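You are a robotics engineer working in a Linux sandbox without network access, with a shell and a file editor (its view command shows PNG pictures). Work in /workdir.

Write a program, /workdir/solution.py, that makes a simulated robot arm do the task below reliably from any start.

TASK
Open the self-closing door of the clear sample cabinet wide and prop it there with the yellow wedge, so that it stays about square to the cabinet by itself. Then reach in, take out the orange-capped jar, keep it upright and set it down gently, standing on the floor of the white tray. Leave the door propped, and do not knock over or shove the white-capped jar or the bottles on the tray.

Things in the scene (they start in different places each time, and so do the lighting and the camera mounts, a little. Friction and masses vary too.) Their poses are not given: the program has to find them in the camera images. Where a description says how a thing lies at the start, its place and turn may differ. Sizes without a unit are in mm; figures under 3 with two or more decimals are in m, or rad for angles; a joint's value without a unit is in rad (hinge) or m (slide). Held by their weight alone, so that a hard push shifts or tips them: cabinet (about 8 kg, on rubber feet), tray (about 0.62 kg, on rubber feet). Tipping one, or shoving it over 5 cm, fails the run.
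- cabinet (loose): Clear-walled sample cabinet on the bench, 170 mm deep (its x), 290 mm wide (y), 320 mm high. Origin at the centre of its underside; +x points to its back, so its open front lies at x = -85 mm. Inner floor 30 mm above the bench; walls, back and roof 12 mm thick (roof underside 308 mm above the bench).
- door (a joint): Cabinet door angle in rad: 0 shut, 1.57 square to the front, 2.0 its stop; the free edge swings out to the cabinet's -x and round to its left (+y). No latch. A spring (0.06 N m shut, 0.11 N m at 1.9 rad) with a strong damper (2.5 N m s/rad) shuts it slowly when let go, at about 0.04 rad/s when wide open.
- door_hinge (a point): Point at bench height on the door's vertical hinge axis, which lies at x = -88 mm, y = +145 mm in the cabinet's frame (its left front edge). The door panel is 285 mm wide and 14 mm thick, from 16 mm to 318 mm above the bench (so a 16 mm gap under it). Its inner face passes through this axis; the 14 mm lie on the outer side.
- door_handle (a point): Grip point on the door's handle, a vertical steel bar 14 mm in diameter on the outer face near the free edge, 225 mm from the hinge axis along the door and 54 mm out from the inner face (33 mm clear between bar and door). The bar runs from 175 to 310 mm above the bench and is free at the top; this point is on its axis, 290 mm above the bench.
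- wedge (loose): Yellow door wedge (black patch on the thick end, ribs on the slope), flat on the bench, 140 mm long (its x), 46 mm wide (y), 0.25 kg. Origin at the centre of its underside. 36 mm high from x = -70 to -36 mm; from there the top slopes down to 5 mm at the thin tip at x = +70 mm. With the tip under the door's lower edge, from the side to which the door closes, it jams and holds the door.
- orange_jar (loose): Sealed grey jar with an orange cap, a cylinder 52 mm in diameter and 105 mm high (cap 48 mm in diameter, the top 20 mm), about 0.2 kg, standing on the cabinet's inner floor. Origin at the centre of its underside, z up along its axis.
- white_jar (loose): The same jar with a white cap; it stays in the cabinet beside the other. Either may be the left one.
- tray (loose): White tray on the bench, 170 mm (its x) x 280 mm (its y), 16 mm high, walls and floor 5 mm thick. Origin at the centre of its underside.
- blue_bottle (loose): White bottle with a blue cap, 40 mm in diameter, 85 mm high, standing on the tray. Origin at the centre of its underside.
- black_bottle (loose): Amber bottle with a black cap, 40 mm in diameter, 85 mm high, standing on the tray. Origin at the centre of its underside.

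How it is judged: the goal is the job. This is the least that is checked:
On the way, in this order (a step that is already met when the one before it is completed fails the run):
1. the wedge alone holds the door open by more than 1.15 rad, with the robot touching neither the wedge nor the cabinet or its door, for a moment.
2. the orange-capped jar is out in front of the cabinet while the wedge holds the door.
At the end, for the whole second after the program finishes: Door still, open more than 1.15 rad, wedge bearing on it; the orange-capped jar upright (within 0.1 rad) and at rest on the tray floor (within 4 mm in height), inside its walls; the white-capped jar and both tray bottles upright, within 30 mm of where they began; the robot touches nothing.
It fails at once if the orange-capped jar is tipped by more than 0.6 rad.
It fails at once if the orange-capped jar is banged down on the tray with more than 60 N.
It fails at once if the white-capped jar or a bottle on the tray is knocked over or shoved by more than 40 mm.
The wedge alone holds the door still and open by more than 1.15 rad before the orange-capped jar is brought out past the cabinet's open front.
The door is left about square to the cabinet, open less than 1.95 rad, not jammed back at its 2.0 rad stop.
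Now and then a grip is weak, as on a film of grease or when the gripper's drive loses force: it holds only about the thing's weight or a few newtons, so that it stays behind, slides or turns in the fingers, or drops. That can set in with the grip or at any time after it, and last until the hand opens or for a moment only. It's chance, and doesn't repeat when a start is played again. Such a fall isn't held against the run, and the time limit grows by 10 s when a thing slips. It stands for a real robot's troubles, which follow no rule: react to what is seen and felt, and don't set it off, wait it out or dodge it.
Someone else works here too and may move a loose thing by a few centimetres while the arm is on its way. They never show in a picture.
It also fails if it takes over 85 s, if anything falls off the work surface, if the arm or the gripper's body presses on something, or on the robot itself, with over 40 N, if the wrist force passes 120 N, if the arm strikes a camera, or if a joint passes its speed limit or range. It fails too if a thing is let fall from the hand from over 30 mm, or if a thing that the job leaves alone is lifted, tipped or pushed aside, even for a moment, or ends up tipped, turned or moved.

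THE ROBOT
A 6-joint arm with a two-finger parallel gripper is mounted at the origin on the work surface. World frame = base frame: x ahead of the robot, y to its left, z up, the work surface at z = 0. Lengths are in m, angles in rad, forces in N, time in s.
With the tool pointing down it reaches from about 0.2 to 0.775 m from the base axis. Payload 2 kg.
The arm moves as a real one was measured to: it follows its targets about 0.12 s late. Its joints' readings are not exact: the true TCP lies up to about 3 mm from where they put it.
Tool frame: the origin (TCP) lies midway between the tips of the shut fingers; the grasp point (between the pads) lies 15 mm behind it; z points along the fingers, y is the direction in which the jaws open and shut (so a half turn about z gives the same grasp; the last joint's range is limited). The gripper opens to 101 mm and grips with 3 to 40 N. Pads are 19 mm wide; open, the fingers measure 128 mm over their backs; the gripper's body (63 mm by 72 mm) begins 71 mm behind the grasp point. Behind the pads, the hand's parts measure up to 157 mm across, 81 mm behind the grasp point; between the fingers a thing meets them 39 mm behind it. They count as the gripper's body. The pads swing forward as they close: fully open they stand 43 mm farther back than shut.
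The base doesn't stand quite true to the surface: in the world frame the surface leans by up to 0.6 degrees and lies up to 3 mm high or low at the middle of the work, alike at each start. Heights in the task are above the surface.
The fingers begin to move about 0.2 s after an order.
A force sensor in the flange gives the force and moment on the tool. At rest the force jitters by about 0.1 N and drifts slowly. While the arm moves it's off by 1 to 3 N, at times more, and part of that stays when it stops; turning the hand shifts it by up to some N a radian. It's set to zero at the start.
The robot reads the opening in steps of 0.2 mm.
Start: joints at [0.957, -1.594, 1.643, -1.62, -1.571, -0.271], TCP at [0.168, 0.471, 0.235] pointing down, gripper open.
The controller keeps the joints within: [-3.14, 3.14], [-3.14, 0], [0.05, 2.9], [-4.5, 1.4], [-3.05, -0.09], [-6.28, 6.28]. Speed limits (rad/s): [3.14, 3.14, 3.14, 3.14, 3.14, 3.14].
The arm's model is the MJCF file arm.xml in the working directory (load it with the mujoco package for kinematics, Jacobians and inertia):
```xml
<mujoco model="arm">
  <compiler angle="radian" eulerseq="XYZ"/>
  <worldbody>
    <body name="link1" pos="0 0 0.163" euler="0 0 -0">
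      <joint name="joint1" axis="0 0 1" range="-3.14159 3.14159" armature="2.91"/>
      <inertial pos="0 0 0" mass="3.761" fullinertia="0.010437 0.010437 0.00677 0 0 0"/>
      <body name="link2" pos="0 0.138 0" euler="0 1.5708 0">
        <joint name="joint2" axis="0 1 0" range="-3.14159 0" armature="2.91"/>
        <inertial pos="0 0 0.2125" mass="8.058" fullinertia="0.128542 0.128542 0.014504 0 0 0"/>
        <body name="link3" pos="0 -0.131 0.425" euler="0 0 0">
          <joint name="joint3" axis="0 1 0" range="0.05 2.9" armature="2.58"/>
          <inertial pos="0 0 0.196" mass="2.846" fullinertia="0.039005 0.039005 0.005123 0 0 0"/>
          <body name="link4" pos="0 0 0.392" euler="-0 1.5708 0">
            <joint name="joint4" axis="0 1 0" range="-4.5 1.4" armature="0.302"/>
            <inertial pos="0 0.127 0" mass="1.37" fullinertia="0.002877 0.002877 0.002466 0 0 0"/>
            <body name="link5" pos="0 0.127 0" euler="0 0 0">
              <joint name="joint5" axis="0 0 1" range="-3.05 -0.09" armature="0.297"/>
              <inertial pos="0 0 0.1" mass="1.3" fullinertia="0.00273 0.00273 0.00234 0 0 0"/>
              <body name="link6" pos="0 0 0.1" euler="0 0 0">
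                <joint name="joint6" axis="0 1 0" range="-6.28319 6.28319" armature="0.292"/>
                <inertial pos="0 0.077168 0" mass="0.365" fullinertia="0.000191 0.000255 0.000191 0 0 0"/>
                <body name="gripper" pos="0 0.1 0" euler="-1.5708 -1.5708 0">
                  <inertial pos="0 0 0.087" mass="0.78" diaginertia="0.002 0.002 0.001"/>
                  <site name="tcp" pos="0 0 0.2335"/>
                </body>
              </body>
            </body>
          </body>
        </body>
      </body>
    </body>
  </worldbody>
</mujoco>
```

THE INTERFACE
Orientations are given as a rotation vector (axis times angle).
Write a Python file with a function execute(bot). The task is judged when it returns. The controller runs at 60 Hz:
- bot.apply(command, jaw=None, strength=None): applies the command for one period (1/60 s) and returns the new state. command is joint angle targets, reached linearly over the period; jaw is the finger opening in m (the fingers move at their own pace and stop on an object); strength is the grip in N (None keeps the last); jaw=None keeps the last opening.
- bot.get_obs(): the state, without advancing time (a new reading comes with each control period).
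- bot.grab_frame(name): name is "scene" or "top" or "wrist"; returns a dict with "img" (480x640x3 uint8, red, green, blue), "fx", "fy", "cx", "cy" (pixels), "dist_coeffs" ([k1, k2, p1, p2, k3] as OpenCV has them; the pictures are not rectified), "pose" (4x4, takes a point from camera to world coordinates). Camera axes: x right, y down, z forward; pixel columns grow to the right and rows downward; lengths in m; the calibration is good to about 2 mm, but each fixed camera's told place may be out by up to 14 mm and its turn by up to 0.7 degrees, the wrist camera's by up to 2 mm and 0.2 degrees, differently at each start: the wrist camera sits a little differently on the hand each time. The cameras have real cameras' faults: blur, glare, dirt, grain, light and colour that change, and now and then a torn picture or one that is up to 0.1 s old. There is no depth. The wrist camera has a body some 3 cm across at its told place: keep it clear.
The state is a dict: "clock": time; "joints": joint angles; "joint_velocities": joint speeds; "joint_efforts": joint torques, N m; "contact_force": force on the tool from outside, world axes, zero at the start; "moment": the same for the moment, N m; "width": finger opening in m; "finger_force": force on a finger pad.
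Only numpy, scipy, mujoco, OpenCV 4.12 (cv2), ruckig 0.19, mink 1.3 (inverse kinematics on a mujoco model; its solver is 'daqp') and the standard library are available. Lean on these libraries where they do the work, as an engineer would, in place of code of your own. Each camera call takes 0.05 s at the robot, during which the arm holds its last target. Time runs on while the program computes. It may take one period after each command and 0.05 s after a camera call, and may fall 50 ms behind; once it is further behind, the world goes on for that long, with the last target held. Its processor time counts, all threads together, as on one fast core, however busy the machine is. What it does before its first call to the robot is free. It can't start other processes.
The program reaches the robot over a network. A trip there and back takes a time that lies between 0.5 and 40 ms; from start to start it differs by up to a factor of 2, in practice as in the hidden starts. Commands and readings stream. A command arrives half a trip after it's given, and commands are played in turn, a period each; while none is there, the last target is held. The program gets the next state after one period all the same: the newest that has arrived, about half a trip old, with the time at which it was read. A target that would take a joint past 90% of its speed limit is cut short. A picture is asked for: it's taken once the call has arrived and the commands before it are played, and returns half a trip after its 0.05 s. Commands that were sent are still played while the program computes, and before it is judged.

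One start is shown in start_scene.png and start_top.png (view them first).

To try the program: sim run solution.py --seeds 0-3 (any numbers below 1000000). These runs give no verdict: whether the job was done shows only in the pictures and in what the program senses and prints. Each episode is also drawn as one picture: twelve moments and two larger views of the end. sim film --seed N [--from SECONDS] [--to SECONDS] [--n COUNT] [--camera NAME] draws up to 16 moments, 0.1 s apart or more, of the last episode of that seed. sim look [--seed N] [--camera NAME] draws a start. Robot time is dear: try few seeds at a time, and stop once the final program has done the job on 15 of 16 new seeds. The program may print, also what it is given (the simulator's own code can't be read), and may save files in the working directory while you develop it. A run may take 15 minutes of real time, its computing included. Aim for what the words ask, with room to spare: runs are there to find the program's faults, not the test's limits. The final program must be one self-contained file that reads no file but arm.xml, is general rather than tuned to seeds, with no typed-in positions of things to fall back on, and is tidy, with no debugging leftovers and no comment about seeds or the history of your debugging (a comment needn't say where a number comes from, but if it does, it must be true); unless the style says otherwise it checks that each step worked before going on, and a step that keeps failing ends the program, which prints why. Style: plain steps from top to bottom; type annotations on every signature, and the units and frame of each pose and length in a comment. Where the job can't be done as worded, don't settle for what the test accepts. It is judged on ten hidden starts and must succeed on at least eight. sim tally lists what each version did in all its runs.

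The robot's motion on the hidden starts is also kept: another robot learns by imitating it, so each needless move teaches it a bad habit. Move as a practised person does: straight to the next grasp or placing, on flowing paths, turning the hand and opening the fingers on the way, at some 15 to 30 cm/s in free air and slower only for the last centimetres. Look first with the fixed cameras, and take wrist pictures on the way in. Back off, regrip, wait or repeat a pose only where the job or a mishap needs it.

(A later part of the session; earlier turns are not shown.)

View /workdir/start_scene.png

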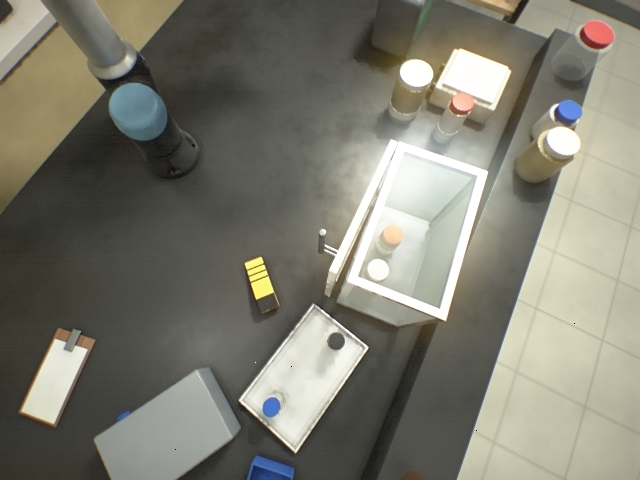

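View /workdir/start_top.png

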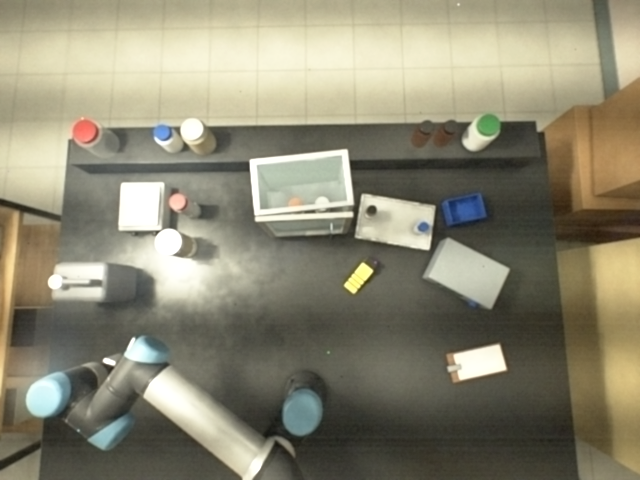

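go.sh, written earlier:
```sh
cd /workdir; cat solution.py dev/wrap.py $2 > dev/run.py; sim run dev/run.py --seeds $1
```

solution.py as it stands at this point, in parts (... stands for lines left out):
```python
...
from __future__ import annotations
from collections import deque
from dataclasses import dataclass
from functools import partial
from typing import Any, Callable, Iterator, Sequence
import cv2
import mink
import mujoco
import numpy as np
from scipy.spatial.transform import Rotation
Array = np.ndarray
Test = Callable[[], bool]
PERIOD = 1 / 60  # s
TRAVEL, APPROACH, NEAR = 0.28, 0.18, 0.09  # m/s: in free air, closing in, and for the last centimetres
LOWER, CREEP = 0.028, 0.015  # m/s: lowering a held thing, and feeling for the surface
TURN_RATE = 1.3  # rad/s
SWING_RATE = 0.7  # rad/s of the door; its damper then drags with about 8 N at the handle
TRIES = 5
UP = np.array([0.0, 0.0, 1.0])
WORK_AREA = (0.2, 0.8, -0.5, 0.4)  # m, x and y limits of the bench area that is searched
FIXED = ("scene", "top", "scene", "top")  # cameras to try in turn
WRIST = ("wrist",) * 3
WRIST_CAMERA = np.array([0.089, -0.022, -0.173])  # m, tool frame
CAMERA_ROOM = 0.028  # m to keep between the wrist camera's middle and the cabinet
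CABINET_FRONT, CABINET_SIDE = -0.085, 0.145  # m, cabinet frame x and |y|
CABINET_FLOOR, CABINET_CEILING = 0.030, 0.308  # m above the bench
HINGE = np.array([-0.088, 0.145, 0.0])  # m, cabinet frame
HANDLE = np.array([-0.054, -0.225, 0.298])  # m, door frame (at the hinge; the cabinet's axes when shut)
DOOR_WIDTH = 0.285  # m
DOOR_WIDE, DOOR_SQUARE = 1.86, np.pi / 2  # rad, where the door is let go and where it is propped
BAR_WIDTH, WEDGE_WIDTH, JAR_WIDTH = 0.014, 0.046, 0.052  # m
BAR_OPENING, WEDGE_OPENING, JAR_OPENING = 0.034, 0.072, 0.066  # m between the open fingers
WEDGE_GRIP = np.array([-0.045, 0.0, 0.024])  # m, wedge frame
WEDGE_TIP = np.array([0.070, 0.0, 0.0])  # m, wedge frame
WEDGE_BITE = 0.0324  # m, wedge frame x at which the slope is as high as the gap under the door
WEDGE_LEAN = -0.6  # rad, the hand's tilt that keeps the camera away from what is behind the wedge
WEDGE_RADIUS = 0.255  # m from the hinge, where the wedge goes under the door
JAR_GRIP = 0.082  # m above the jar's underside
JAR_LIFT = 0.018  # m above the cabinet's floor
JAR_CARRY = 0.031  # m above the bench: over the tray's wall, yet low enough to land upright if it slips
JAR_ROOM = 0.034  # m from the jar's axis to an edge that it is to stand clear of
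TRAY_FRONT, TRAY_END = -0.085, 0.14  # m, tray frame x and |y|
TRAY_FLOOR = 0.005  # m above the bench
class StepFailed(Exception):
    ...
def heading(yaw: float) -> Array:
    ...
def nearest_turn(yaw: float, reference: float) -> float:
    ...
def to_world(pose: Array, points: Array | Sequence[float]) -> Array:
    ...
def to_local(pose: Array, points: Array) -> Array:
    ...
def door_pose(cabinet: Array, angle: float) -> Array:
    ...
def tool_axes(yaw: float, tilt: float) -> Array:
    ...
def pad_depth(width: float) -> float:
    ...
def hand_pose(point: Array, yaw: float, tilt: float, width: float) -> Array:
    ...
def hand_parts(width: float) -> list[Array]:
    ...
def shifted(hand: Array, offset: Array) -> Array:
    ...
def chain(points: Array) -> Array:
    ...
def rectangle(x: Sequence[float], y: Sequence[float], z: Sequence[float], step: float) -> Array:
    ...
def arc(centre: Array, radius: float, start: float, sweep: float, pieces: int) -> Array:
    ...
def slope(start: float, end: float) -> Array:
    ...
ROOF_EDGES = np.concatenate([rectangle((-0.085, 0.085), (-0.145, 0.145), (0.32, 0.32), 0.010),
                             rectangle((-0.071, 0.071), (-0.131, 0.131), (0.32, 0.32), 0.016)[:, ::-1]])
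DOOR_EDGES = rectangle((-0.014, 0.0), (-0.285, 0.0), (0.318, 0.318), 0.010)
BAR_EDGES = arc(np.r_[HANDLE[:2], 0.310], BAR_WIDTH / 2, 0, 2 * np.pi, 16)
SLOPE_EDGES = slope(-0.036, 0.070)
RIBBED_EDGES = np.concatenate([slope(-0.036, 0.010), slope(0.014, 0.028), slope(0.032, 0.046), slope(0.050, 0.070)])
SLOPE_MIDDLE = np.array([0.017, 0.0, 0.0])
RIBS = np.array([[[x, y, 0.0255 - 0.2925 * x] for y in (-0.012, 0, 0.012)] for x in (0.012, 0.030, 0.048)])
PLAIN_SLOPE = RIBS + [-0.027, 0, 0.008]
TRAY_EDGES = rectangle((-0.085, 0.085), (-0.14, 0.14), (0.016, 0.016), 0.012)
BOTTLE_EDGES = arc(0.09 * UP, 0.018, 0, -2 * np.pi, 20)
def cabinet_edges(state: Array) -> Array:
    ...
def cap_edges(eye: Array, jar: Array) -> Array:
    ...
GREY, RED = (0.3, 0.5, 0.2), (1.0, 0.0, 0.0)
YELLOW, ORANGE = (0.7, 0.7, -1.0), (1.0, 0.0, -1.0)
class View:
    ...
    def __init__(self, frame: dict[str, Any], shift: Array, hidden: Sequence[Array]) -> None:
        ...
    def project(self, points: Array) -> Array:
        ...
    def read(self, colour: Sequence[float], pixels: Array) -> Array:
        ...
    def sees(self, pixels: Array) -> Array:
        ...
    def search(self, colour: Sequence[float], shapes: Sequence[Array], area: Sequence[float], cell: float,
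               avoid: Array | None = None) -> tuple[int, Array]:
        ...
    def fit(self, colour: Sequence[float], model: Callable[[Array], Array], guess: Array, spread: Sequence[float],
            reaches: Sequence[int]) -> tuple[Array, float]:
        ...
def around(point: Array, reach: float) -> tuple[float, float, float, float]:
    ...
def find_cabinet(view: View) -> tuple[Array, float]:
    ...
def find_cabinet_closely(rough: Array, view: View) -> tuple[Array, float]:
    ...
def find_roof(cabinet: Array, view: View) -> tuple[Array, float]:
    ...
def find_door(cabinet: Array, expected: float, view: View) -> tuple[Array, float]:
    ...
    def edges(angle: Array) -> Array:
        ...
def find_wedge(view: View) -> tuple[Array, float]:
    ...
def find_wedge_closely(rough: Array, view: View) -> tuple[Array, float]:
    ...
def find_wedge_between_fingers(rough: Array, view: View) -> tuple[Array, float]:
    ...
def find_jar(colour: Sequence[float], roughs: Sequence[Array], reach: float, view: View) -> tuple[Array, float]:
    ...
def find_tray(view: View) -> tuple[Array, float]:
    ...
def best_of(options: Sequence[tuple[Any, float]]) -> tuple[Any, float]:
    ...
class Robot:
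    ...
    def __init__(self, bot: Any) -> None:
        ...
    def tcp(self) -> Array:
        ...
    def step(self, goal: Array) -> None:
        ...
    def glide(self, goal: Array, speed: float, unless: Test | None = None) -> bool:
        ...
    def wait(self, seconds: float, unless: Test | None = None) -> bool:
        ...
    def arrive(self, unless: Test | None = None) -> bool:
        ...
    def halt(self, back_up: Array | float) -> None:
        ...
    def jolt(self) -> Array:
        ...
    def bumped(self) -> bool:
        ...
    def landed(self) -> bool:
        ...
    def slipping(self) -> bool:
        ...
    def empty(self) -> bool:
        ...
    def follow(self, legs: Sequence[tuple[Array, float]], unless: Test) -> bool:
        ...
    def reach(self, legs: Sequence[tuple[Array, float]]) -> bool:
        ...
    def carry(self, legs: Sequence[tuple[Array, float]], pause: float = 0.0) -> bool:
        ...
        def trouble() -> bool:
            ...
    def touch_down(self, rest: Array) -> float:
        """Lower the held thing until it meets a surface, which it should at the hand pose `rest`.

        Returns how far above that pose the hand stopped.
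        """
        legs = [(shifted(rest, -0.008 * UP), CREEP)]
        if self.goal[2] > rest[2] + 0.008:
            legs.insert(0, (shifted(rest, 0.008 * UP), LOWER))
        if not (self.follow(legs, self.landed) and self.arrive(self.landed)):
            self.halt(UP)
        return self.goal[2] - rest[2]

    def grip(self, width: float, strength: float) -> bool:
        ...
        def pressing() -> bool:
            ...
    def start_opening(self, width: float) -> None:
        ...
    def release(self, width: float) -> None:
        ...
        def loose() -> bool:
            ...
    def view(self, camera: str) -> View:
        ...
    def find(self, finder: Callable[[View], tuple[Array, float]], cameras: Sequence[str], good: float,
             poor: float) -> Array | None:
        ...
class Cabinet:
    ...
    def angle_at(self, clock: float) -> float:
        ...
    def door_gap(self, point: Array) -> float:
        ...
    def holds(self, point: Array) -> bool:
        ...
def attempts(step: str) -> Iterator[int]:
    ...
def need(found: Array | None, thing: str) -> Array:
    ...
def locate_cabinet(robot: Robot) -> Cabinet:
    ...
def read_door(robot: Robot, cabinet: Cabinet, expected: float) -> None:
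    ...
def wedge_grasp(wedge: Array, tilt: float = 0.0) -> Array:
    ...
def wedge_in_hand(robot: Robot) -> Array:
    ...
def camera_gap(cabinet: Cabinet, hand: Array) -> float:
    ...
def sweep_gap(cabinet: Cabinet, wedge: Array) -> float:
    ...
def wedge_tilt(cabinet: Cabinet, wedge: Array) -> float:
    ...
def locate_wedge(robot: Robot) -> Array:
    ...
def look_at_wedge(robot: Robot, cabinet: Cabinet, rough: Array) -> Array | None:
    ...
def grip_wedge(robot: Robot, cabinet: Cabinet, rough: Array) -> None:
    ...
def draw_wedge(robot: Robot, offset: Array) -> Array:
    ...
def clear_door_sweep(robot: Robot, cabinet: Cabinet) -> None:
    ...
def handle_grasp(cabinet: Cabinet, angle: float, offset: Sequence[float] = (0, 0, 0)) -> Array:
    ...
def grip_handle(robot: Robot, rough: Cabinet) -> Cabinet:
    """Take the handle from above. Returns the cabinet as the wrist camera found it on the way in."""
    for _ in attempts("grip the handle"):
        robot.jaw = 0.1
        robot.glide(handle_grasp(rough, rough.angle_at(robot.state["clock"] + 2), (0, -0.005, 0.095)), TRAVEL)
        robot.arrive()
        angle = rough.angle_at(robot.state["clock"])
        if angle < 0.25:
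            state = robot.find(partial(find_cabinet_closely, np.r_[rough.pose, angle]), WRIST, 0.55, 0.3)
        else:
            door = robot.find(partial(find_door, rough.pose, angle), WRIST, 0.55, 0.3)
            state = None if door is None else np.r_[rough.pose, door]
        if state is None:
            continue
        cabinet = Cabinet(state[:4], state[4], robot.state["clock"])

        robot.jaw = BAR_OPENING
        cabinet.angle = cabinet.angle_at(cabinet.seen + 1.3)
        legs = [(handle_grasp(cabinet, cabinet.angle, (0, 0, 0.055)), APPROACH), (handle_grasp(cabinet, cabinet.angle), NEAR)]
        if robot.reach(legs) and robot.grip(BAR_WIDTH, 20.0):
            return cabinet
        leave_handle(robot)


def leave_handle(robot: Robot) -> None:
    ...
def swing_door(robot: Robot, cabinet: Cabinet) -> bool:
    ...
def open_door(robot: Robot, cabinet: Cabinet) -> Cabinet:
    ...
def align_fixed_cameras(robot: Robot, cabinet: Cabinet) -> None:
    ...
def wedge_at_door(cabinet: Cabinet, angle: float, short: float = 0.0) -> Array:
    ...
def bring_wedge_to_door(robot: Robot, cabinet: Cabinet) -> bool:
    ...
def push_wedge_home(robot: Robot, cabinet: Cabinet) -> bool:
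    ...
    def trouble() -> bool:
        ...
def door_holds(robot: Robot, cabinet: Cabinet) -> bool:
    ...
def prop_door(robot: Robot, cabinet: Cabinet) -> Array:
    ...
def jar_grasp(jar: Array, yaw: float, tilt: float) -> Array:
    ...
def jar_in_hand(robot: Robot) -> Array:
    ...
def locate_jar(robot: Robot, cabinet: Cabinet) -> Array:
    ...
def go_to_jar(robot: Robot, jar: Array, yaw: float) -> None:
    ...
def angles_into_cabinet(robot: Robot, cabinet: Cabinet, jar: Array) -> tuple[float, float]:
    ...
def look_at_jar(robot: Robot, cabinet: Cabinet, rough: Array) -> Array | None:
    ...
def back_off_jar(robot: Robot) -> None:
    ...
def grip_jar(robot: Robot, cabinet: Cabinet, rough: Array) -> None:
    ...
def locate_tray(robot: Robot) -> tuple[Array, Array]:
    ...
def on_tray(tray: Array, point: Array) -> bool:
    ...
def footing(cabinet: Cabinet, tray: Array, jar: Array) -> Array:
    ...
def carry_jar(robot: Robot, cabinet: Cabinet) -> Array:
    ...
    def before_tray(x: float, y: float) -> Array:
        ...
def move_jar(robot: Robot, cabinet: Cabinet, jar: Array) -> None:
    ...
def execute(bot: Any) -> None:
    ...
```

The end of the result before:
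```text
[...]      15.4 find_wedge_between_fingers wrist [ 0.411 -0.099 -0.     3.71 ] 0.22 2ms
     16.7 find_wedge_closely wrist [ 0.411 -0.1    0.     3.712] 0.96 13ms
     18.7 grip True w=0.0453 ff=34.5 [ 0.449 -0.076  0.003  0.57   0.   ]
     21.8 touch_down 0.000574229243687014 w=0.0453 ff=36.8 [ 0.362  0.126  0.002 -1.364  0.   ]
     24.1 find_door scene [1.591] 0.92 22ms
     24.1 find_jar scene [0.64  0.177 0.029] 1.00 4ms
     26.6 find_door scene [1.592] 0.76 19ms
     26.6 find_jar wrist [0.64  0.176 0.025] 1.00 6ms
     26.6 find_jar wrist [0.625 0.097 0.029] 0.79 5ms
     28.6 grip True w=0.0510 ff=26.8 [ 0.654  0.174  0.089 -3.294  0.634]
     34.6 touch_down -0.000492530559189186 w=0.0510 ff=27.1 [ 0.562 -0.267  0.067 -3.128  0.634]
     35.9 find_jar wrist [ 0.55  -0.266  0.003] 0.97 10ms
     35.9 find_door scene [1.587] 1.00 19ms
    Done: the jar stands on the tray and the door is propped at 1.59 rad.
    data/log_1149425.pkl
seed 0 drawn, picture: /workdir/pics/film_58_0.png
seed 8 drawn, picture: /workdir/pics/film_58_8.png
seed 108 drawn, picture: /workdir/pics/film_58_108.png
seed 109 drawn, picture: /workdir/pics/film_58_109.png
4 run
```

```bash
cd /workdir; cat > dev/edit6.py <<'E'
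exec(open('dev/ed.py').read())
between("        legs = [(shifted(rest, -0.008 * UP), CREEP)]","        return self.goal[2] - rest[2]",'''        lowest = rest if self.slipping() else shifted(rest, -0.008 * UP)  # weak fingers would only slide on
        legs = [(pose, speed) for pose, speed in ((shifted(rest, 0.008 * UP), LOWER), (lowest, CREEP))
                if pose[2] < self.goal[2] - 0.001]
        if legs and not (self.follow(legs, self.landed) and self.arrive(self.landed)):
            self.halt(UP)
''')
rep('''    for _ in attempts("grip the handle"):
        robot.jaw = 0.1
        robot.glide(handle_grasp(rough, rough.angle_at(robot.state["clock"] + 2), (0, -0.005, 0.095)), TRAVEL)
''','''    for attempt in attempts("grip the handle"):
        robot.jaw = 0.1  # wide open, the fingers are out of the picture's way
        above = (0, -0.005, 0.095 + 0.015 * attempt)
        robot.glide(handle_grasp(rough, rough.angle_at(robot.state["clock"] + 2), above), TRAVEL)
''')
save()
E
python dev/edit6.py; sed -n '/^# -* robot/,$p' solution.py; sh dev/go.sh 10-17 | grep -v "find_roof\|find_tray\|find_jar scene\|find_wedge scene"
```

```text
# ---------------------------------------------------------------- robot


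class Robot:
    """Moves the hand along straight legs that a sliding average rounds into one flowing path."""

    def __init__(self, bot: Any) -> None:
        model = mujoco.MjModel.from_xml_path("arm.xml")
        self.bot = bot
        self.target, self.measured = mink.Configuration(model), mink.Configuration(model)
        self.task = mink.FrameTask("tcp", "site", position_cost=1.0, orientation_cost=0.3)
        self.limits = [mink.ConfigurationLimit(model)]
        self.window = np.hanning(32)[1:-1] / np.hanning(32).sum()
        self.camera_shift = {name: np.zeros(3) for name in ("scene", "top", "wrist")}  # m
        self.jaw: float | None = None  # m
        self.strength: float | None = None  # N
        self.held = (0.0, 0.0)  # opening (m) and finger force (N) that the last grip should keep
        self.state = bot.get_obs()
        self.forces = deque([np.array(self.state["contact_force"])] * 18, maxlen=18)  # N, the last 0.3 s
        self.target.update(self.state["joints"])
        tcp = self.tcp()
        self.goal = np.r_[tcp[:3, 3], np.arctan2(tcp[1, 0], tcp[0, 0]), 0.0]  # hand pose
        self.recent = deque([self.goal] * len(self.window), maxlen=len(self.window))

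    def tcp(self) -> Array:
        """Measured 4x4 transform from the tool frame to the world frame."""
        self.measured.update(self.state["joints"])
        return self.measured.get_transform_frame_to_world("tcp", "site").as_matrix()

    def step(self, goal: Array) -> None:
        """Feed one hand pose into the path and run one control period."""
        self.goal = goal
        self.recent.append(goal)
        pose = self.window @ np.array(self.recent)
        self.task.set_target(mink.SE3.from_rotation_and_translation(mink.SO3.from_matrix(tool_axes(*pose[3:])), pose[:3]))
        for _ in range(2):
            velocity = mink.solve_ik(self.target, [self.task], PERIOD, "daqp", 1e-6, limits=self.limits)
            self.target.integrate_inplace(velocity, PERIOD)
        self.state = self.bot.apply(self.target.q, self.jaw, self.strength)
        self.forces.append(np.array(self.state["contact_force"]))

    def glide(self, goal: Array, speed: float, unless: Test | None = None) -> bool:
        """Run a leg to a hand pose; the next leg blends in. False if `unless` cut it short."""
        way = goal - self.goal
        seconds = max(np.linalg.norm(way[:3]) / speed, np.linalg.norm(way[3:]) / TURN_RATE)
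        for pose in np.linspace(self.goal, goal, int(seconds / PERIOD) + 2)[1:]:
            self.step(pose)
            if unless is not None and unless():
                return False
        return True

    def wait(self, seconds: float, unless: Test | None = None) -> bool:
        """Keep the goal where it is. False if `unless` cut the wait short."""
        for _ in range(round(seconds / PERIOD)):
            self.step(self.goal)
            if unless is not None and unless():
                return False
        return True

    def arrive(self, unless: Test | None = None) -> bool:
        """Let the path run out at its goal. False if `unless` cut it short."""
        return self.wait(0.55, unless)

    def halt(self, back_up: Array | float) -> None:
        """Drop the rest of the path. Along the axes where `back_up` is 1, also undo the arm's lag."""
        self.goal = self.window @ np.array(self.recent)
        self.goal[:3] += back_up * (self.tcp()[:3, 3] - self.goal[:3])
        self.recent.extend([self.goal] * len(self.window))
        self.step(self.goal)

    def jolt(self) -> Array:
        """How the force on the tool changed in the last quarter second; the sensor's drift is slower."""
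        return self.forces[-1] - np.mean(list(self.forces)[:6], axis=0)

    def bumped(self) -> bool:
        """Whether the hand just ran into something."""
        return bool(np.linalg.norm(self.jolt()) > 10)

    def landed(self) -> bool:
        """Whether the held thing just met a surface."""
        return bool(self.jolt()[2] > 4.5)

    def slipping(self) -> bool:
        """Whether the fingers have lost the force or the opening with which they gripped."""
        width, force = self.held
        return abs(self.state["width"] - width) > 0.0025 or self.state["finger_force"] < 0.6 * force

    def empty(self) -> bool:
        """Whether the fingers have closed on nothing."""
        return self.state["width"] < 0.5 * self.held[0]

    def follow(self, legs: Sequence[tuple[Array, float]], unless: Test) -> bool:
        """Run (hand pose, speed) legs in turn. False if `unless` cut them short."""
        return all(self.glide(goal, speed, unless) for goal, speed in legs)

    def reach(self, legs: Sequence[tuple[Array, float]]) -> bool:
        """Run (hand pose, speed) legs to a stop. False if the hand bumped into something."""
        if self.follow(legs, self.bumped) and self.arrive(self.bumped):
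            return True
        self.halt(1.0)
        return False

    def carry(self, legs: Sequence[tuple[Array, float]], pause: float = 0.0) -> bool:
        """Run (hand pose, speed) legs with a thing in hand. Stops, with False, if it slips or strikes something."""
        def trouble() -> bool:
            return self.slipping() or np.linalg.norm(self.jolt()) > 14

        if self.follow(legs, trouble) and self.wait(pause, trouble):
            return True
        self.halt(UP)
        return False

    def touch_down(self, rest: Array) -> float:
        """Lower the held thing until it meets a surface, which it should at the hand pose `rest`.

        Returns how far above that pose the hand stopped.
        """
        lowest = rest if self.slipping() else shifted(rest, -0.008 * UP)  # weak fingers would only slide on
        legs = [(pose, speed) for pose, speed in ((shifted(rest, 0.008 * UP), LOWER), (lowest, CREEP))
                if pose[2] < self.goal[2] - 0.001]
        if legs and not (self.follow(legs, self.landed) and self.arrive(self.landed)):
            self.halt(UP)
        return self.goal[2] - rest[2]

    def grip(self, width: float, strength: float) -> bool:
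        """Close the fingers, anew if they feel weak. True once they press on something `width` across."""
        def pressing() -> bool:
            return self.state["finger_force"] > 0.7 * strength

        self.held = (width - 0.001, strength)  # the pads give a little
        for attempt in range(3):
            if attempt:
                self.release(width + 0.014)
            self.jaw, self.strength = 0.0, strength
            self.wait(0.7, pressing)
            self.wait(0.08)
            self.forces.extend([self.forces[-1]] * len(self.forces))
            if not self.slipping() or abs(self.state["width"] - self.held[0]) > 0.0025:
                break
        return not self.slipping()

    def start_opening(self, width: float) -> None:
        """Order the fingers open, so that they move while the cameras look."""
        self.jaw = width
        self.wait(PERIOD)

    def release(self, width: float) -> None:
        """Open the fingers to `width` and wait until they are nearly there."""
        def loose() -> bool:
            return self.state["width"] > width - 0.006

        self.jaw = width
        self.wait(1.5, loose)

    def view(self, camera: str) -> View:
        """Take a picture."""
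        hidden = []
        if camera == "wrist":
            tcp = self.tcp()
            hidden = [part @ tcp[:3, :3].T + tcp[:3, 3] for part in hand_parts(self.state["width"])]
        return View(self.bot.grab_frame(camera), self.camera_shift[camera], hidden)

    def find(self, finder: Callable[[View], tuple[Array, float]], cameras: Sequence[str], good: float,
             poor: float) -> Array | None:
        """Try cameras in turn until a match is good; else take the best one, or None if that is poor."""
        results = []
        for camera in cameras:
            results.append(finder(self.view(camera)))
            if results[-1][1] >= good:
                break
        result, match = best_of(results)
        return result if match >= poor else None


# ---------------------------------------------------------------- the job


@dataclass
class Cabinet:
    """What is known of the cabinet and its door."""

    pose: Array  # thing pose
    angle: float  # rad, the door's when last seen or held
    seen: float  # s, when that was

    def angle_at(self, clock: float) -> float:
        """The door's angle at a later time if nothing holds it, from its spring and damper."""
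        return max(0.0, self.angle - (clock - self.seen) * (0.06 + 0.026 * self.angle) / 2.5)

    def door_gap(self, point: Array) -> float:
        """How far a point lies from the plane of the door's inner face, on the side to which it closes."""
        return to_local(door_pose(self.pose, self.angle), point)[0]

    def holds(self, point: Array) -> bool:
        """Whether a point lies over the cabinet's floor."""
        x, y, _ = to_local(self.pose, point)
        return x > CABINET_FRONT and abs(y) < CABINET_SIDE


def attempts(step: str) -> Iterator[int]:
    """Count the tries at a step, and end the job when they run out."""
    yield from range(TRIES)
    raise StepFailed(f"could not {step} in {TRIES} tries")


def need(found: Array | None, thing: str) -> Array:
    """End the job if a thing was not found."""
    if found is None:
        raise StepFailed(f"cannot see {thing}")
    return found


def locate_cabinet(robot: Robot) -> Cabinet:
    """Find the cabinet, with its door nearly shut, with the fixed cameras."""
    state = need(robot.find(find_cabinet, FIXED, 0.8, 0.3), "the cabinet")
    return Cabinet(state[:4], state[4], robot.state["clock"])


def read_door(robot: Robot, cabinet: Cabinet, expected: float) -> None:
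    """Measure the door's angle with the fixed cameras."""
    cabinet.angle = need(robot.find(partial(find_door, cabinet.pose, expected), FIXED, 0.45, 0.3), "the door")[0]
    cabinet.seen = robot.state["clock"]


# Step 1: see that the wedge is out of the door's way.


def wedge_grasp(wedge: Array, tilt: float = 0.0) -> Array:
    """Hand pose on the wedge's thick end, with the camera on the side away from the tip."""
    return hand_pose(to_world(wedge, WEDGE_GRIP), nearest_turn(wedge[3] + np.pi, -0.5), tilt, WEDGE_WIDTH)


def wedge_in_hand(robot: Robot) -> Array:
    """Thing pose that the wedge has on the bench if it lies in the hand as it was gripped."""
    pads = robot.goal[:3] - pad_depth(WEDGE_WIDTH) * tool_axes(*robot.goal[3:])[:, 2]
    yaw = robot.goal[3] + np.pi
    return np.r_[to_world(np.r_[pads, yaw], -WEDGE_GRIP)[:2], 0.0, yaw]


def camera_gap(cabinet: Cabinet, hand: Array) -> float:
    """Level distance from the wrist camera's middle to the cabinet at a hand pose."""
    camera = hand[:3] + tool_axes(*hand[3:]) @ WRIST_CAMERA
    outside = np.abs(to_local(cabinet.pose, camera)[:2]) - [-CABINET_FRONT, CABINET_SIDE]
    return float(np.linalg.norm(np.maximum(outside, 0)))


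def sweep_gap(cabinet: Cabinet, wedge: Array) -> float:
    """How far the part of the wedge that is too high to pass under the door lies outside the door's sweep."""
    rim = to_world(wedge, rectangle((-0.070, WEDGE_BITE), (-0.023, 0.023), (0, 0), 0.01)[:, 0])
    return np.linalg.norm((rim - to_world(cabinet.pose, HINGE))[:, :2], axis=1).min() - DOOR_WIDTH


def wedge_tilt(cabinet: Cabinet, wedge: Array) -> float:
    """Hand tilt for gripping the wedge: upright, unless the camera would strike the cabinet or the shut door."""
    cramped = cabinet.angle < 0.5 or camera_gap(cabinet, wedge_grasp(wedge)) < CAMERA_ROOM
    return WEDGE_LEAN if cramped else 0.0


def locate_wedge(robot: Robot) -> Array:
    """The wedge's rough thing pose, from the fixed cameras."""
    return need(robot.find(find_wedge, FIXED, 0.8, 0.5), "the wedge")


def look_at_wedge(robot: Robot, cabinet: Cabinet, rough: Array) -> Array | None:
    """Go to the wedge near a rough pose and find it with the wrist camera; no move if the hand is round it."""
    if robot.goal[2] < 0.04:
        if not robot.empty():
            wedge = robot.find(partial(find_wedge_between_fingers, rough), WRIST[:2], 0.3, 0.3)
            if wedge is not None and abs(wedge[3] - rough[3]) < 0.25:
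                return wedge
        robot.glide(shifted(robot.goal, 0.045 * UP), APPROACH)
    robot.jaw = WEDGE_OPENING
    grasp = wedge_grasp(rough, wedge_tilt(cabinet, rough))
    ahead = 0.09 if grasp[4] else np.clip(cabinet.door_gap(grasp[:3]) - 0.11, 0, 0.055)
    lookout = shifted(grasp, ahead * heading(rough[3]) + 0.095 * UP)
    if robot.goal[2] > CABINET_CEILING:  # keeps the camera above the roof until it is past the cabinet
        robot.glide(shifted(lookout, 0.11 * UP), TRAVEL)
    robot.glide(lookout, TRAVEL)
    robot.arrive()
    return robot.find(partial(find_wedge_closely, rough), WRIST, 0.7, 0.45)


def grip_wedge(robot: Robot, cabinet: Cabinet, rough: Array) -> None:
    """Grip the wedge, which lies near a rough thing pose."""
    for _ in attempts("grip the wedge"):
        wedge = look_at_wedge(robot, cabinet, rough)
        if wedge is None:
            rough = locate_wedge(robot)
            continue
        rough, grasp = wedge, wedge_grasp(wedge, wedge_tilt(cabinet, wedge))
        above = [(shifted(grasp, 0.045 * UP), APPROACH)] if robot.goal[2] > 0.04 else []
        if robot.reach([*above, (grasp, NEAR)]) and robot.grip(WEDGE_WIDTH, 35.0):
            return
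        if not robot.empty():
            robot.release(WEDGE_OPENING)


def draw_wedge(robot: Robot, offset: Array) -> Array:
    """Draw the held wedge along the bench by an offset and let go. Returns its rough thing pose."""
    robot.carry([(shifted(robot.goal, 0.003 * UP), NEAR), (shifted(robot.goal, offset + 0.003 * UP), APPROACH)], pause=0.45)
    if not robot.empty():
        robot.release(WEDGE_OPENING)
    return wedge_in_hand(robot)


def clear_door_sweep(robot: Robot, cabinet: Cabinet) -> None:
    """If the opening door would run into the wedge, draw the wedge out of its way."""
    wedge = locate_wedge(robot)
    if sweep_gap(cabinet, wedge) > 0.01:
        return
    outward = (wedge[:3] - to_world(cabinet.pose, HINGE)) * [1, 1, 0]
    way = outward / np.linalg.norm(outward) - heading(cabinet.pose[3])
    for _ in attempts("get the wedge out of the door's way"):
        grip_wedge(robot, cabinet, wedge)
        wedge, offset = wedge_in_hand(robot), 0.04 * way
        while sweep_gap(cabinet, wedge + np.r_[offset, 0]) < 0.045:
            offset += 0.01 * way
        seen = look_at_wedge(robot, cabinet, draw_wedge(robot, offset))
        wedge = locate_wedge(robot) if seen is None else seen
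        if sweep_gap(cabinet, wedge) > 0.01:
            robot.glide(shifted(robot.goal, 0.05 * UP), APPROACH)
            robot.glide(np.r_[robot.goal[:2], HANDLE[2] + 0.03, robot.goal[3] + 0.8, 0.0], TRAVEL)
            return


# Step 2: open the door.
< truncated lines 327-553 >
...y():
            robot.release(JAR_OPENING)
        back_off_jar(robot)
        rough = jar


def locate_tray(robot: Robot) -> tuple[Array, Array]:
    """The tray's thing pose, and the place in its frame for the jar: midway between the bottles."""
    poses = need(robot.find(find_tray, FIXED, 0.7, 0.4), "the tray with its two bottles")
    return poses[0], np.array([-0.02, to_local(poses[0], poses[1:, :3])[:, 1].mean(), 0.0])


def on_tray(tray: Array, point: Array) -> bool:
    """Whether a point lies over the tray."""
    return bool(np.all(np.abs(to_local(tray, point)[:2]) < [-TRAY_FRONT, TRAY_END]))


def footing(cabinet: Cabinet, tray: Array, jar: Array) -> Array:
    """The nearest [x, y, z] at which a carried jar can stand, clear of the cabinet's sill and the tray's wall."""
    bench = cabinet.pose[2]
    for pose, front, side, floor in ((cabinet.pose, CABINET_FRONT, CABINET_SIDE, CABINET_FLOOR),
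                                     (tray, TRAY_FRONT, TRAY_END, TRAY_FLOOR)):
        x, y, _ = to_local(pose, jar)
        if x > front - JAR_ROOM and abs(y) < side + JAR_ROOM:
            over = x > front and abs(y) < side
            place = to_world(pose, [max(x, front + JAR_ROOM + 0.005) if over else front - JAR_ROOM, y, 0])
            return np.r_[place[:2], bench + floor * over]
    return np.r_[jar[:2], bench]


def carry_jar(robot: Robot, cabinet: Cabinet) -> Array:
    """Carry the held jar, low, out of the cabinet and in between the bottles; stop if it slips.

    Returns the tray's thing pose.
    """
    jar, (yaw, tilt) = jar_in_hand(robot), robot.goal[3:]
    tray, spot = locate_tray(robot)

    def before_tray(x: float, y: float) -> Array:
        """Hand pose that carries the jar over a point of the tray's frame."""
        return jar_grasp(np.r_[to_world(tray, [x, y, 0])[:2], cabinet.pose[2] + JAR_CARRY], tray[3] - np.pi, tilt)

    if cabinet.holds(jar):
        out = to_world(cabinet.pose, [CABINET_FRONT - 0.055, to_local(cabinet.pose, jar)[1], CABINET_FLOOR + JAR_LIFT])
        legs = [(shifted(robot.goal, JAR_LIFT * UP), NEAR), (jar_grasp(out, yaw, tilt), APPROACH)]
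    else:
        legs = [(shifted(robot.goal, JAR_CARRY * UP), NEAR)]
    if to_local(tray, jar)[1] > TRAY_END:
        legs.append((before_tray(TRAY_FRONT - 0.055, TRAY_END), 0.22))
    if robot.carry([*legs, (before_tray(TRAY_FRONT - 0.05, spot[1]), 0.22)], pause=0.4):
        tray, spot = locate_tray(robot)
        robot.carry([(before_tray(TRAY_FRONT - 0.025, spot[1]), APPROACH), (before_tray(*spot[:2]), 0.14)])
    return tray


def move_jar(robot: Robot, cabinet: Cabinet, jar: Array) -> None:
    """Stand the orange-capped jar, which is near a rough [x, y, z], on the tray and leave it."""
    for _ in attempts("stand the orange-capped jar on the tray"):
        grip_jar(robot, cabinet, jar)
        tray = carry_jar(robot, cabinet)

        # At the tray, or wherever the jar began to slip, it is set down and let go.
        jar = footing(cabinet, tray, jar_in_hand(robot))
        dropped = robot.empty()
        if not dropped:
            rest = jar_grasp(jar, *robot.goal[3:])
            robot.glide(np.r_[rest[:2], robot.goal[2:]], NEAR)
            robot.touch_down(rest)
            robot.release(JAR_OPENING)
        if dropped or on_tray(tray, jar):
            back_off_jar(robot)
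            jar = need(look_at_jar(robot, cabinet, jar), "the orange-capped jar standing upright")
            if on_tray(tray, jar):
                return


def execute(bot: Any) -> None:
    """Do the job, or print why it was given up."""
    robot = Robot(bot)
    try:
        cabinet = locate_cabinet(robot)
        clear_door_sweep(robot, cabinet)
        cabinet = open_door(robot, cabinet)
        align_fixed_cameras(robot, cabinet)
        jar = prop_door(robot, cabinet)
        move_jar(robot, cabinet, jar)
        read_door(robot, cabinet, cabinet.angle)
        if cabinet.angle < DOOR_SQUARE - 0.25:
            raise StepFailed("the door did not stay propped")
        print(f"Done: the jar stands on the tray and the door is propped at {cabinet.angle:.2f} rad.")
    except StepFailed as reason:
        print(f"Stopped: {reason}.")
seed 10: ran (33.3 s, 0.13 s of it while the program computed)
  peaks (forces smoothed over 0.04 s; joint_speed as a share of its limit): {'wrist_N': 21.44, 'joint_speed': 0.42}
  printed:
      0.0 find_cabinet scene [ 0.693  0.118  0.002 -0.092  0.007] 1.00 134ms
      2.9 find_cabinet_closely wrist [ 0.685  0.113 -0.    -0.092 -0.   ] 0.72 17ms
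      4.9 grip True w=0.0130 ff=17.9 [0.536 0.046 0.282 1.479 0.   ]
     11.9 find_wedge_closely wrist [ 0.431 -0.148 -0.001  2.293] 1.00 14ms
     13.9 grip True w=0.0454 ff=34.3 [ 0.46  -0.182  0.002 -0.849  0.   ]
     16.8 touch_down -0.0015969260078927093 w=0.0454 ff=35.6 [ 0.358  0.143  0.    -1.55   0.   ]
     18.4 find_door scene [1.576] 0.81 22ms
     21.0 find_door scene [1.582] 0.89 19ms
     21.0 find_jar wrist [0.653 0.06  0.027] 0.81 8ms
     21.0 find_jar wrist [0.651 0.142 0.031] 0.78 6ms
     23.2 grip True w=0.0510 ff=26.3 [ 0.667  0.06   0.09  -3.133  0.644]
     23.3 carry False w=0.0515 ff=8.5 [ 0.667  0.06   0.09  -3.133  0.644]
     23.3 touch_down -0.0025279481595925912 w=0.0517 ff=6.9 [ 0.667  0.06   0.09  -3.133  0.644]
     23.6 find_jar wrist [0.656 0.058 0.027] 1.00 8ms
     24.7 grip True w=0.0510 ff=25.8 [ 0.67   0.058  0.09  -3.133  0.644]
     30.4 touch_down 0.0005317259013364883 w=0.0510 ff=26.0 [ 0.597 -0.361  0.069 -3.255  0.644]
     31.8 find_jar wrist [ 0.585 -0.361  0.003] 1.00 7ms
     31.8 find_door scene [1.581] 0.89 19ms
    Done: the jar stands on the tray and the door is propped at 1.58 rad.
    data/log_1225508.pkl
seed 11: ran (32.49 s, 0.12 s of it while the program computed)
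  peaks (forces smoothed over 0.04 s; joint_speed as a share of its limit): {'wrist_N': 16.79, 'joint_speed': 0.54}
  printed:
      0.0 find_cabinet scene [ 0.686  0.146 -0.008 -0.112  0.003] 0.92 127ms
      2.8 find_cabinet_closely wrist [ 0.694  0.152 -0.001 -0.129 -0.002] 0.82 17ms
      4.7 grip True w=0.0130 ff=18.2 [0.543 0.091 0.281 1.442 0.   ]
     12.1 find_wedge_closely wrist [ 0.437 -0.207  0.     2.972] 1.00 13ms
     14.2 grip True w=0.0453 ff=35.1 [ 0.481 -0.215  0.003 -0.169  0.   ]
     17.1 touch_down -0.00036454980999211725 w=0.0453 ff=36.4 [ 0.372  0.187  0.001 -1.557  0.   ]
     18.9 find_door scene [1.561] 0.85 21ms
     21.5 find_door scene [1.557] 0.63 22ms
     21.5 find_jar wrist [0.663 0.195 0.027] 1.00 10ms
     21.5 find_jar wrist [0.661 0.105 0.03 ] 0.83 5ms
     23.6 grip True w=0.0510 ff=25.4 [ 0.676  0.193  0.09  -3.271  0.62 ]
     29.6 touch_down 0.0009686266022454065 w=0.0510 ff=26.0 [ 0.605 -0.277  0.068 -2.945  0.62 ]
     31.0 find_jar wrist [ 0.595 -0.28   0.003] 0.97 9ms
     31.0 find_door scene [1.557] 0.94 22ms
    Done: the jar stands on the tray and the door is propped at 1.56 rad.
    data/log_1223221.pkl
seed 12: ran (31.59 s, 0.2 s of it while the program computed)
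  peaks (forces smoothed over 0.04 s; joint_speed as a share of its limit): {'wrist_N': 15.69, 'joint_speed': 0.43}
  printed:
      0.0 find_cabinet scene [ 0.667  0.127 -0.01  -0.086  0.05 ] 0.93 137ms
      2.8 find_cabinet_closely wrist [ 0.663  0.131 -0.002 -0.085 -0.   ] 0.74 17ms
      4.7 grip True w=0.0130 ff=18.2 [0.515 0.064 0.28  1.486 0.   ]
     11.9 find_wedge_closely wrist [ 0.408 -0.188  0.001  2.458] 1.00 15ms
     14.0 grip True w=0.0453 ff=34.8 [ 0.443 -0.217  0.004 -0.684  0.   ]
     16.8 touch_down 0.001557000787506889 w=0.0453 ff=36.3 [ 0.338  0.155  0.002 -1.527  0.   ]
     18.5 find_door scene [1.567] 0.89 22ms
     21.1 find_door scene [1.566] 1.00 20ms
     21.1 find_jar wrist [0.64  0.078 0.026] 1.00 6ms
     21.1 find_jar wrist [0.624 0.161 0.03 ] 0.84 7ms
     23.1 grip True w=0.0510 ff=26.8 [ 0.655  0.081  0.09  -2.976  0.681]
     28.6 touch_down 7.373579712272038e-05 w=0.0510 ff=27.0 [ 0.614 -0.267  0.067 -3.075  0.681]
     30.0 find_jar wrist [ 0.602 -0.269  0.002] 0.97 7ms
     30.0 find_door scene [1.56] 0.95 21ms
    Done: the jar stands on the tray and the door is propped at 1.56 rad.
    data/log_1222421.pkl
seed 13: ran (31.52 s, 0.18 s of it while the program computed)
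  peaks (forces smoothed over 0.04 s; joint_speed as a share of its limit): {'wrist_N': 14.23, 'joint_speed': 0.43}; upsets: ['wedge was moved 32 mm at 11.1 s']
  printed:
      0.0 find_cabinet scene [ 0.702  0.045 -0.003 -0.062  0.005] 0.99 134ms
      3.1 find_cabinet_closely wrist [ 0.706  0.046 -0.    -0.066 -0.   ] 0.80 17ms
      5.0 grip True w=0.0130 ff=18.5 [ 0.559 -0.024  0.282  1.505  0.   ]
     12.1 find_wedge_closely wrist [ 0.36  -0.255  0.001  2.403] 1.00 11ms
     14.2 grip True w=0.0453 ff=35.2 [ 0.393 -0.286  0.004 -0.739  0.   ]
     17.0 touch_down -0.0006115426619918499 w=0.0453 ff=36.2 [ 0.379  0.066  0.002 -1.519  0.   ]
     18.7 find_door scene [1.569] 0.94 21ms
     21.2 find_door scene [1.57] 1.00 22ms
     21.2 find_jar wrist [ 0.684 -0.005  0.027] 1.00 7ms
     21.2 find_jar wrist [0.661 0.083 0.03 ] 0.57 7ms
     23.3 grip True w=0.0510 ff=26.9 [ 0.698 -0.004  0.091 -3.057  0.675]
     28.6 touch_down -0.0003188200040784017 w=0.0510 ff=27.1 [ 0.601 -0.305  0.068 -3.246  0.675]
     29.9 find_jar wrist [ 0.589 -0.303  0.003] 1.00 5ms
     29.9 find_door scene [1.569] 1.00 21ms
    Done: the jar stands on the tray and the door is propped at 1.57 rad.
    data/log_1222369.pkl
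seed 14: ran (31.96 s, 0.12 s of it while the program computed)
  peaks (forces smoothed over 0.04 s; joint_speed as a share of its limit): {'wrist_N': 20.98, 'joint_speed': 0.47}
  printed:
      0.0 find_cabinet scene [ 0.687  0.136 -0.001  0.099  0.013] 0.96 127ms
      2.9 find_cabinet_closely wrist [ 0.691  0.129 -0.     0.091 -0.001] 0.79 15ms
      4.9 grip True w=0.0130 ff=18.4 [0.557 0.036 0.282 1.662 0.   ]
     12.0 find_wedge_closely wrist [ 0.379 -0.235  0.001  2.3  ] 1.00 11ms
     14.1 grip True w=0.0453 ff=35.0 [ 0.409 -0.269  0.004 -0.842  0.   ]
     16.9 touch_down -0.00028148302768375363 w=0.0453 ff=36.8 [ 0.366  0.097  0.002 -1.357  0.   ]
     18.6 find_door scene [1.572] 0.94 21ms
     21.2 find_door scene [1.591] 0.77 19ms
     21.2 find_jar wrist [0.664 0.161 0.026] 1.00 11ms
     21.2 find_jar wrist [0.658 0.072 0.03 ] 0.79 4ms
     23.2 grip True w=0.0510 ff=25.5 [ 0.678  0.161  0.09  -3.101  0.654]
     29.1 touch_down 0.00015754014726303278 w=0.0510 ff=26.0 [ 0.606 -0.298  0.068 -3.151  0.654]
     30.4 find_jar wrist [ 0.594 -0.299  0.003] 1.00 8ms
     30.4 find_door scene [1.575] 1.00 25ms
    Done: the jar stands on the tray and the door is propped at 1.58 rad.
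    data/log_1259828.pkl
seed 15: ran (31.97 s, 0.12 s of it while the program computed)
  peaks (forces smoothed over 0.04 s; joint_speed as a share of its limit): {'wrist_N': 18.3, 'joint_speed': 0.45}
  printed:
      0.0 find_cabinet scene [ 0.694  0.102 -0.005  0.096  0.001] 0.92 127ms
      3.0 find_cabinet_closely wrist [ 0.693  0.11  -0.001  0.102  0.   ] 0.75 18ms
      5.0 grip True w=0.0130 ff=18.0 [0.56  0.016 0.281 1.673 0.   ]
     12.3 find_wedge_closely wrist [ 0.354 -0.331  0.003  2.46 ] 1.00 14ms
     14.4 grip True w=0.0454 ff=34.6 [ 0.389 -0.359  0.005 -0.682  0.   ]
     17.4 touch_down 0.0009365916883111274 w=0.0454 ff=36.2 [ 0.372  0.069  0.003 -1.325  0.   ]
     19.2 find_door scene [1.589] 0.87 21ms
     21.7 find_door scene [1.59] 1.00 21ms
     21.7 find_jar wrist [0.679 0.049 0.027] 1.00 7ms
     21.7 find_jar wrist [0.644 0.133 0.031] 0.76 6ms
     23.8 grip True w=0.0510 ff=26.8 [ 0.694  0.052  0.091 -2.94   0.674]
     29.1 touch_down 0.00028869028966660437 w=0.0510 ff=27.0 [ 0.635 -0.266  0.068 -3.059  0.674]
     30.4 find_jar wrist [ 0.624 -0.269  0.002] 1.00 6ms
     30.4 find_door scene [1.589] 1.00 21ms
    Done: the jar stands on the tray and the door is propped at 1.59 rad.
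    data/log_1259284.pkl
seed 16: ran (30.96 s, 0.12 s of it while the program computed)
  peaks (forces smoothed over 0.04 s; joint_speed as a share of its limit): {'wrist_N': 20.08, 'joint_speed': 0.53}; upsets: ['wedge was moved 20 mm at 10.9 s']
  printed:
      0.0 find_cabinet scene [ 0.669  0.078 -0.009 -0.044  0.07 ] 1.00 126ms
      2.9 find_cabinet_closely wrist [ 0.663  0.074 -0.001 -0.042  0.008] 0.74 15ms
      4.8 grip True w=0.0130 ff=18.1 [ 0.518 -0.     0.281  1.529  0.   ]
     11.9 find_wedge_closely wrist [ 0.385 -0.216  0.002  2.757] 1.00 15ms
     14.0 grip True w=0.0453 ff=34.9 [ 0.427 -0.233  0.005 -0.384  0.   ]
     16.6 touch_down 0.0013553745048908647 w=0.0453 ff=36.8 [ 0.336  0.086  0.003 -1.496  0.   ]
     18.3 find_door scene [1.575] 0.94 22ms
     20.9 find_door scene [1.572] 1.00 19ms
     20.9 find_jar wrist [0.624 0.022 0.027] 1.00 8ms
     20.9 find_jar wrist [0.632 0.102 0.03 ] 0.91 7ms
     22.9 grip True w=0.0510 ff=25.3 [ 0.637  0.022  0.09  -3.184  0.62 ]
     28.1 touch_down 0.0005237983546540481 w=0.0510 ff=26.1 [ 0.571 -0.247  0.068 -2.962  0.62 ]
     29.4 find_jar wrist [ 0.56  -0.25   0.003] 0.91 10ms
     29.4 find_door scene [1.57] 1.00 22ms
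    Done: the jar stands on the tray and the door is propped at 1.57 rad.
    data/log_1259452.pkl
seed 17: ran (20.62 s, 0.28 s of it while the program computed)
  peaks (forces smoothed over 0.04 s; joint_speed as a share of its limit): {'wrist_N': 20.69, 'joint_speed': 0.36}
  printed:
      0.0 find_cabinet scene [ 0.647  0.144  0.002 -0.011  0.034] 0.75 128ms
      0.0 find_cabinet top [ 0.629  0.15  -0.    -0.018  0.038] 0.94 127ms
      2.9 find_cabinet_closely wrist [ 0.641  0.144 -0.    -0.02  -0.   ] 0.77 16ms
      4.8 grip True w=0.0130 ff=18.1 [0.498 0.066 0.282 1.551 0.   ]
     11.6 find_wedge_closely wrist [ 0.493 -0.047  0.001  2.853] 1.00 13ms
     12.5 reach False w=0.0720 ff=0.0 [ 0.528 -0.058  0.052 -0.288  0.   ]
     13.3 find_wedge_closely wrist [ 0.492 -0.047  0.     2.854] 1.00 11ms
     14.1 reach False w=0.0720 ff=0.0 [ 0.529 -0.058  0.05  -0.287  0.   ]
     14.9 find_wedge_closely wrist [ 0.492 -0.047  0.     2.854] 1.00 14ms
     15.8 reach False w=0.0720 ff=0.0 [ 0.529 -0.058  0.05  -0.287  0.   ]
     16.6 find_wedge_closely wrist [ 0.492 -0.047  0.     2.854] 1.00 14ms
     17.5 reach False w=0.0720 ff=0.0 [ 0.53  -0.058  0.048 -0.288  0.   ]
     18.3 find_wedge_closely wrist [ 0.492 -0.047  0.     2.854] 1.00 11ms
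     19.1 reach False w=0.0720 ff=0.0 [ 0.53  -0.058  0.049 -0.287  0.   ]
    Stopped: could not grip the wedge in 5 tries.
    data/log_1248752.pkl
seed 10 drawn, picture: /workdir/pics/film_66_10.png
seed 11 drawn, picture: /workdir/pics/film_66_11.png
seed 12 drawn, picture: /workdir/pics/film_66_12.png
seed 13 drawn, picture: /workdir/pics/film_66_13.png
seed 14 drawn, picture: /workdir/pics/film_66_14.png
seed 15 drawn, picture: /workdir/pics/film_66_15.png
seed 16 drawn, picture: /workdir/pics/film_66_16.png
seed 17 drawn, picture: /workdir/pics/film_66_17.png
8 run
```

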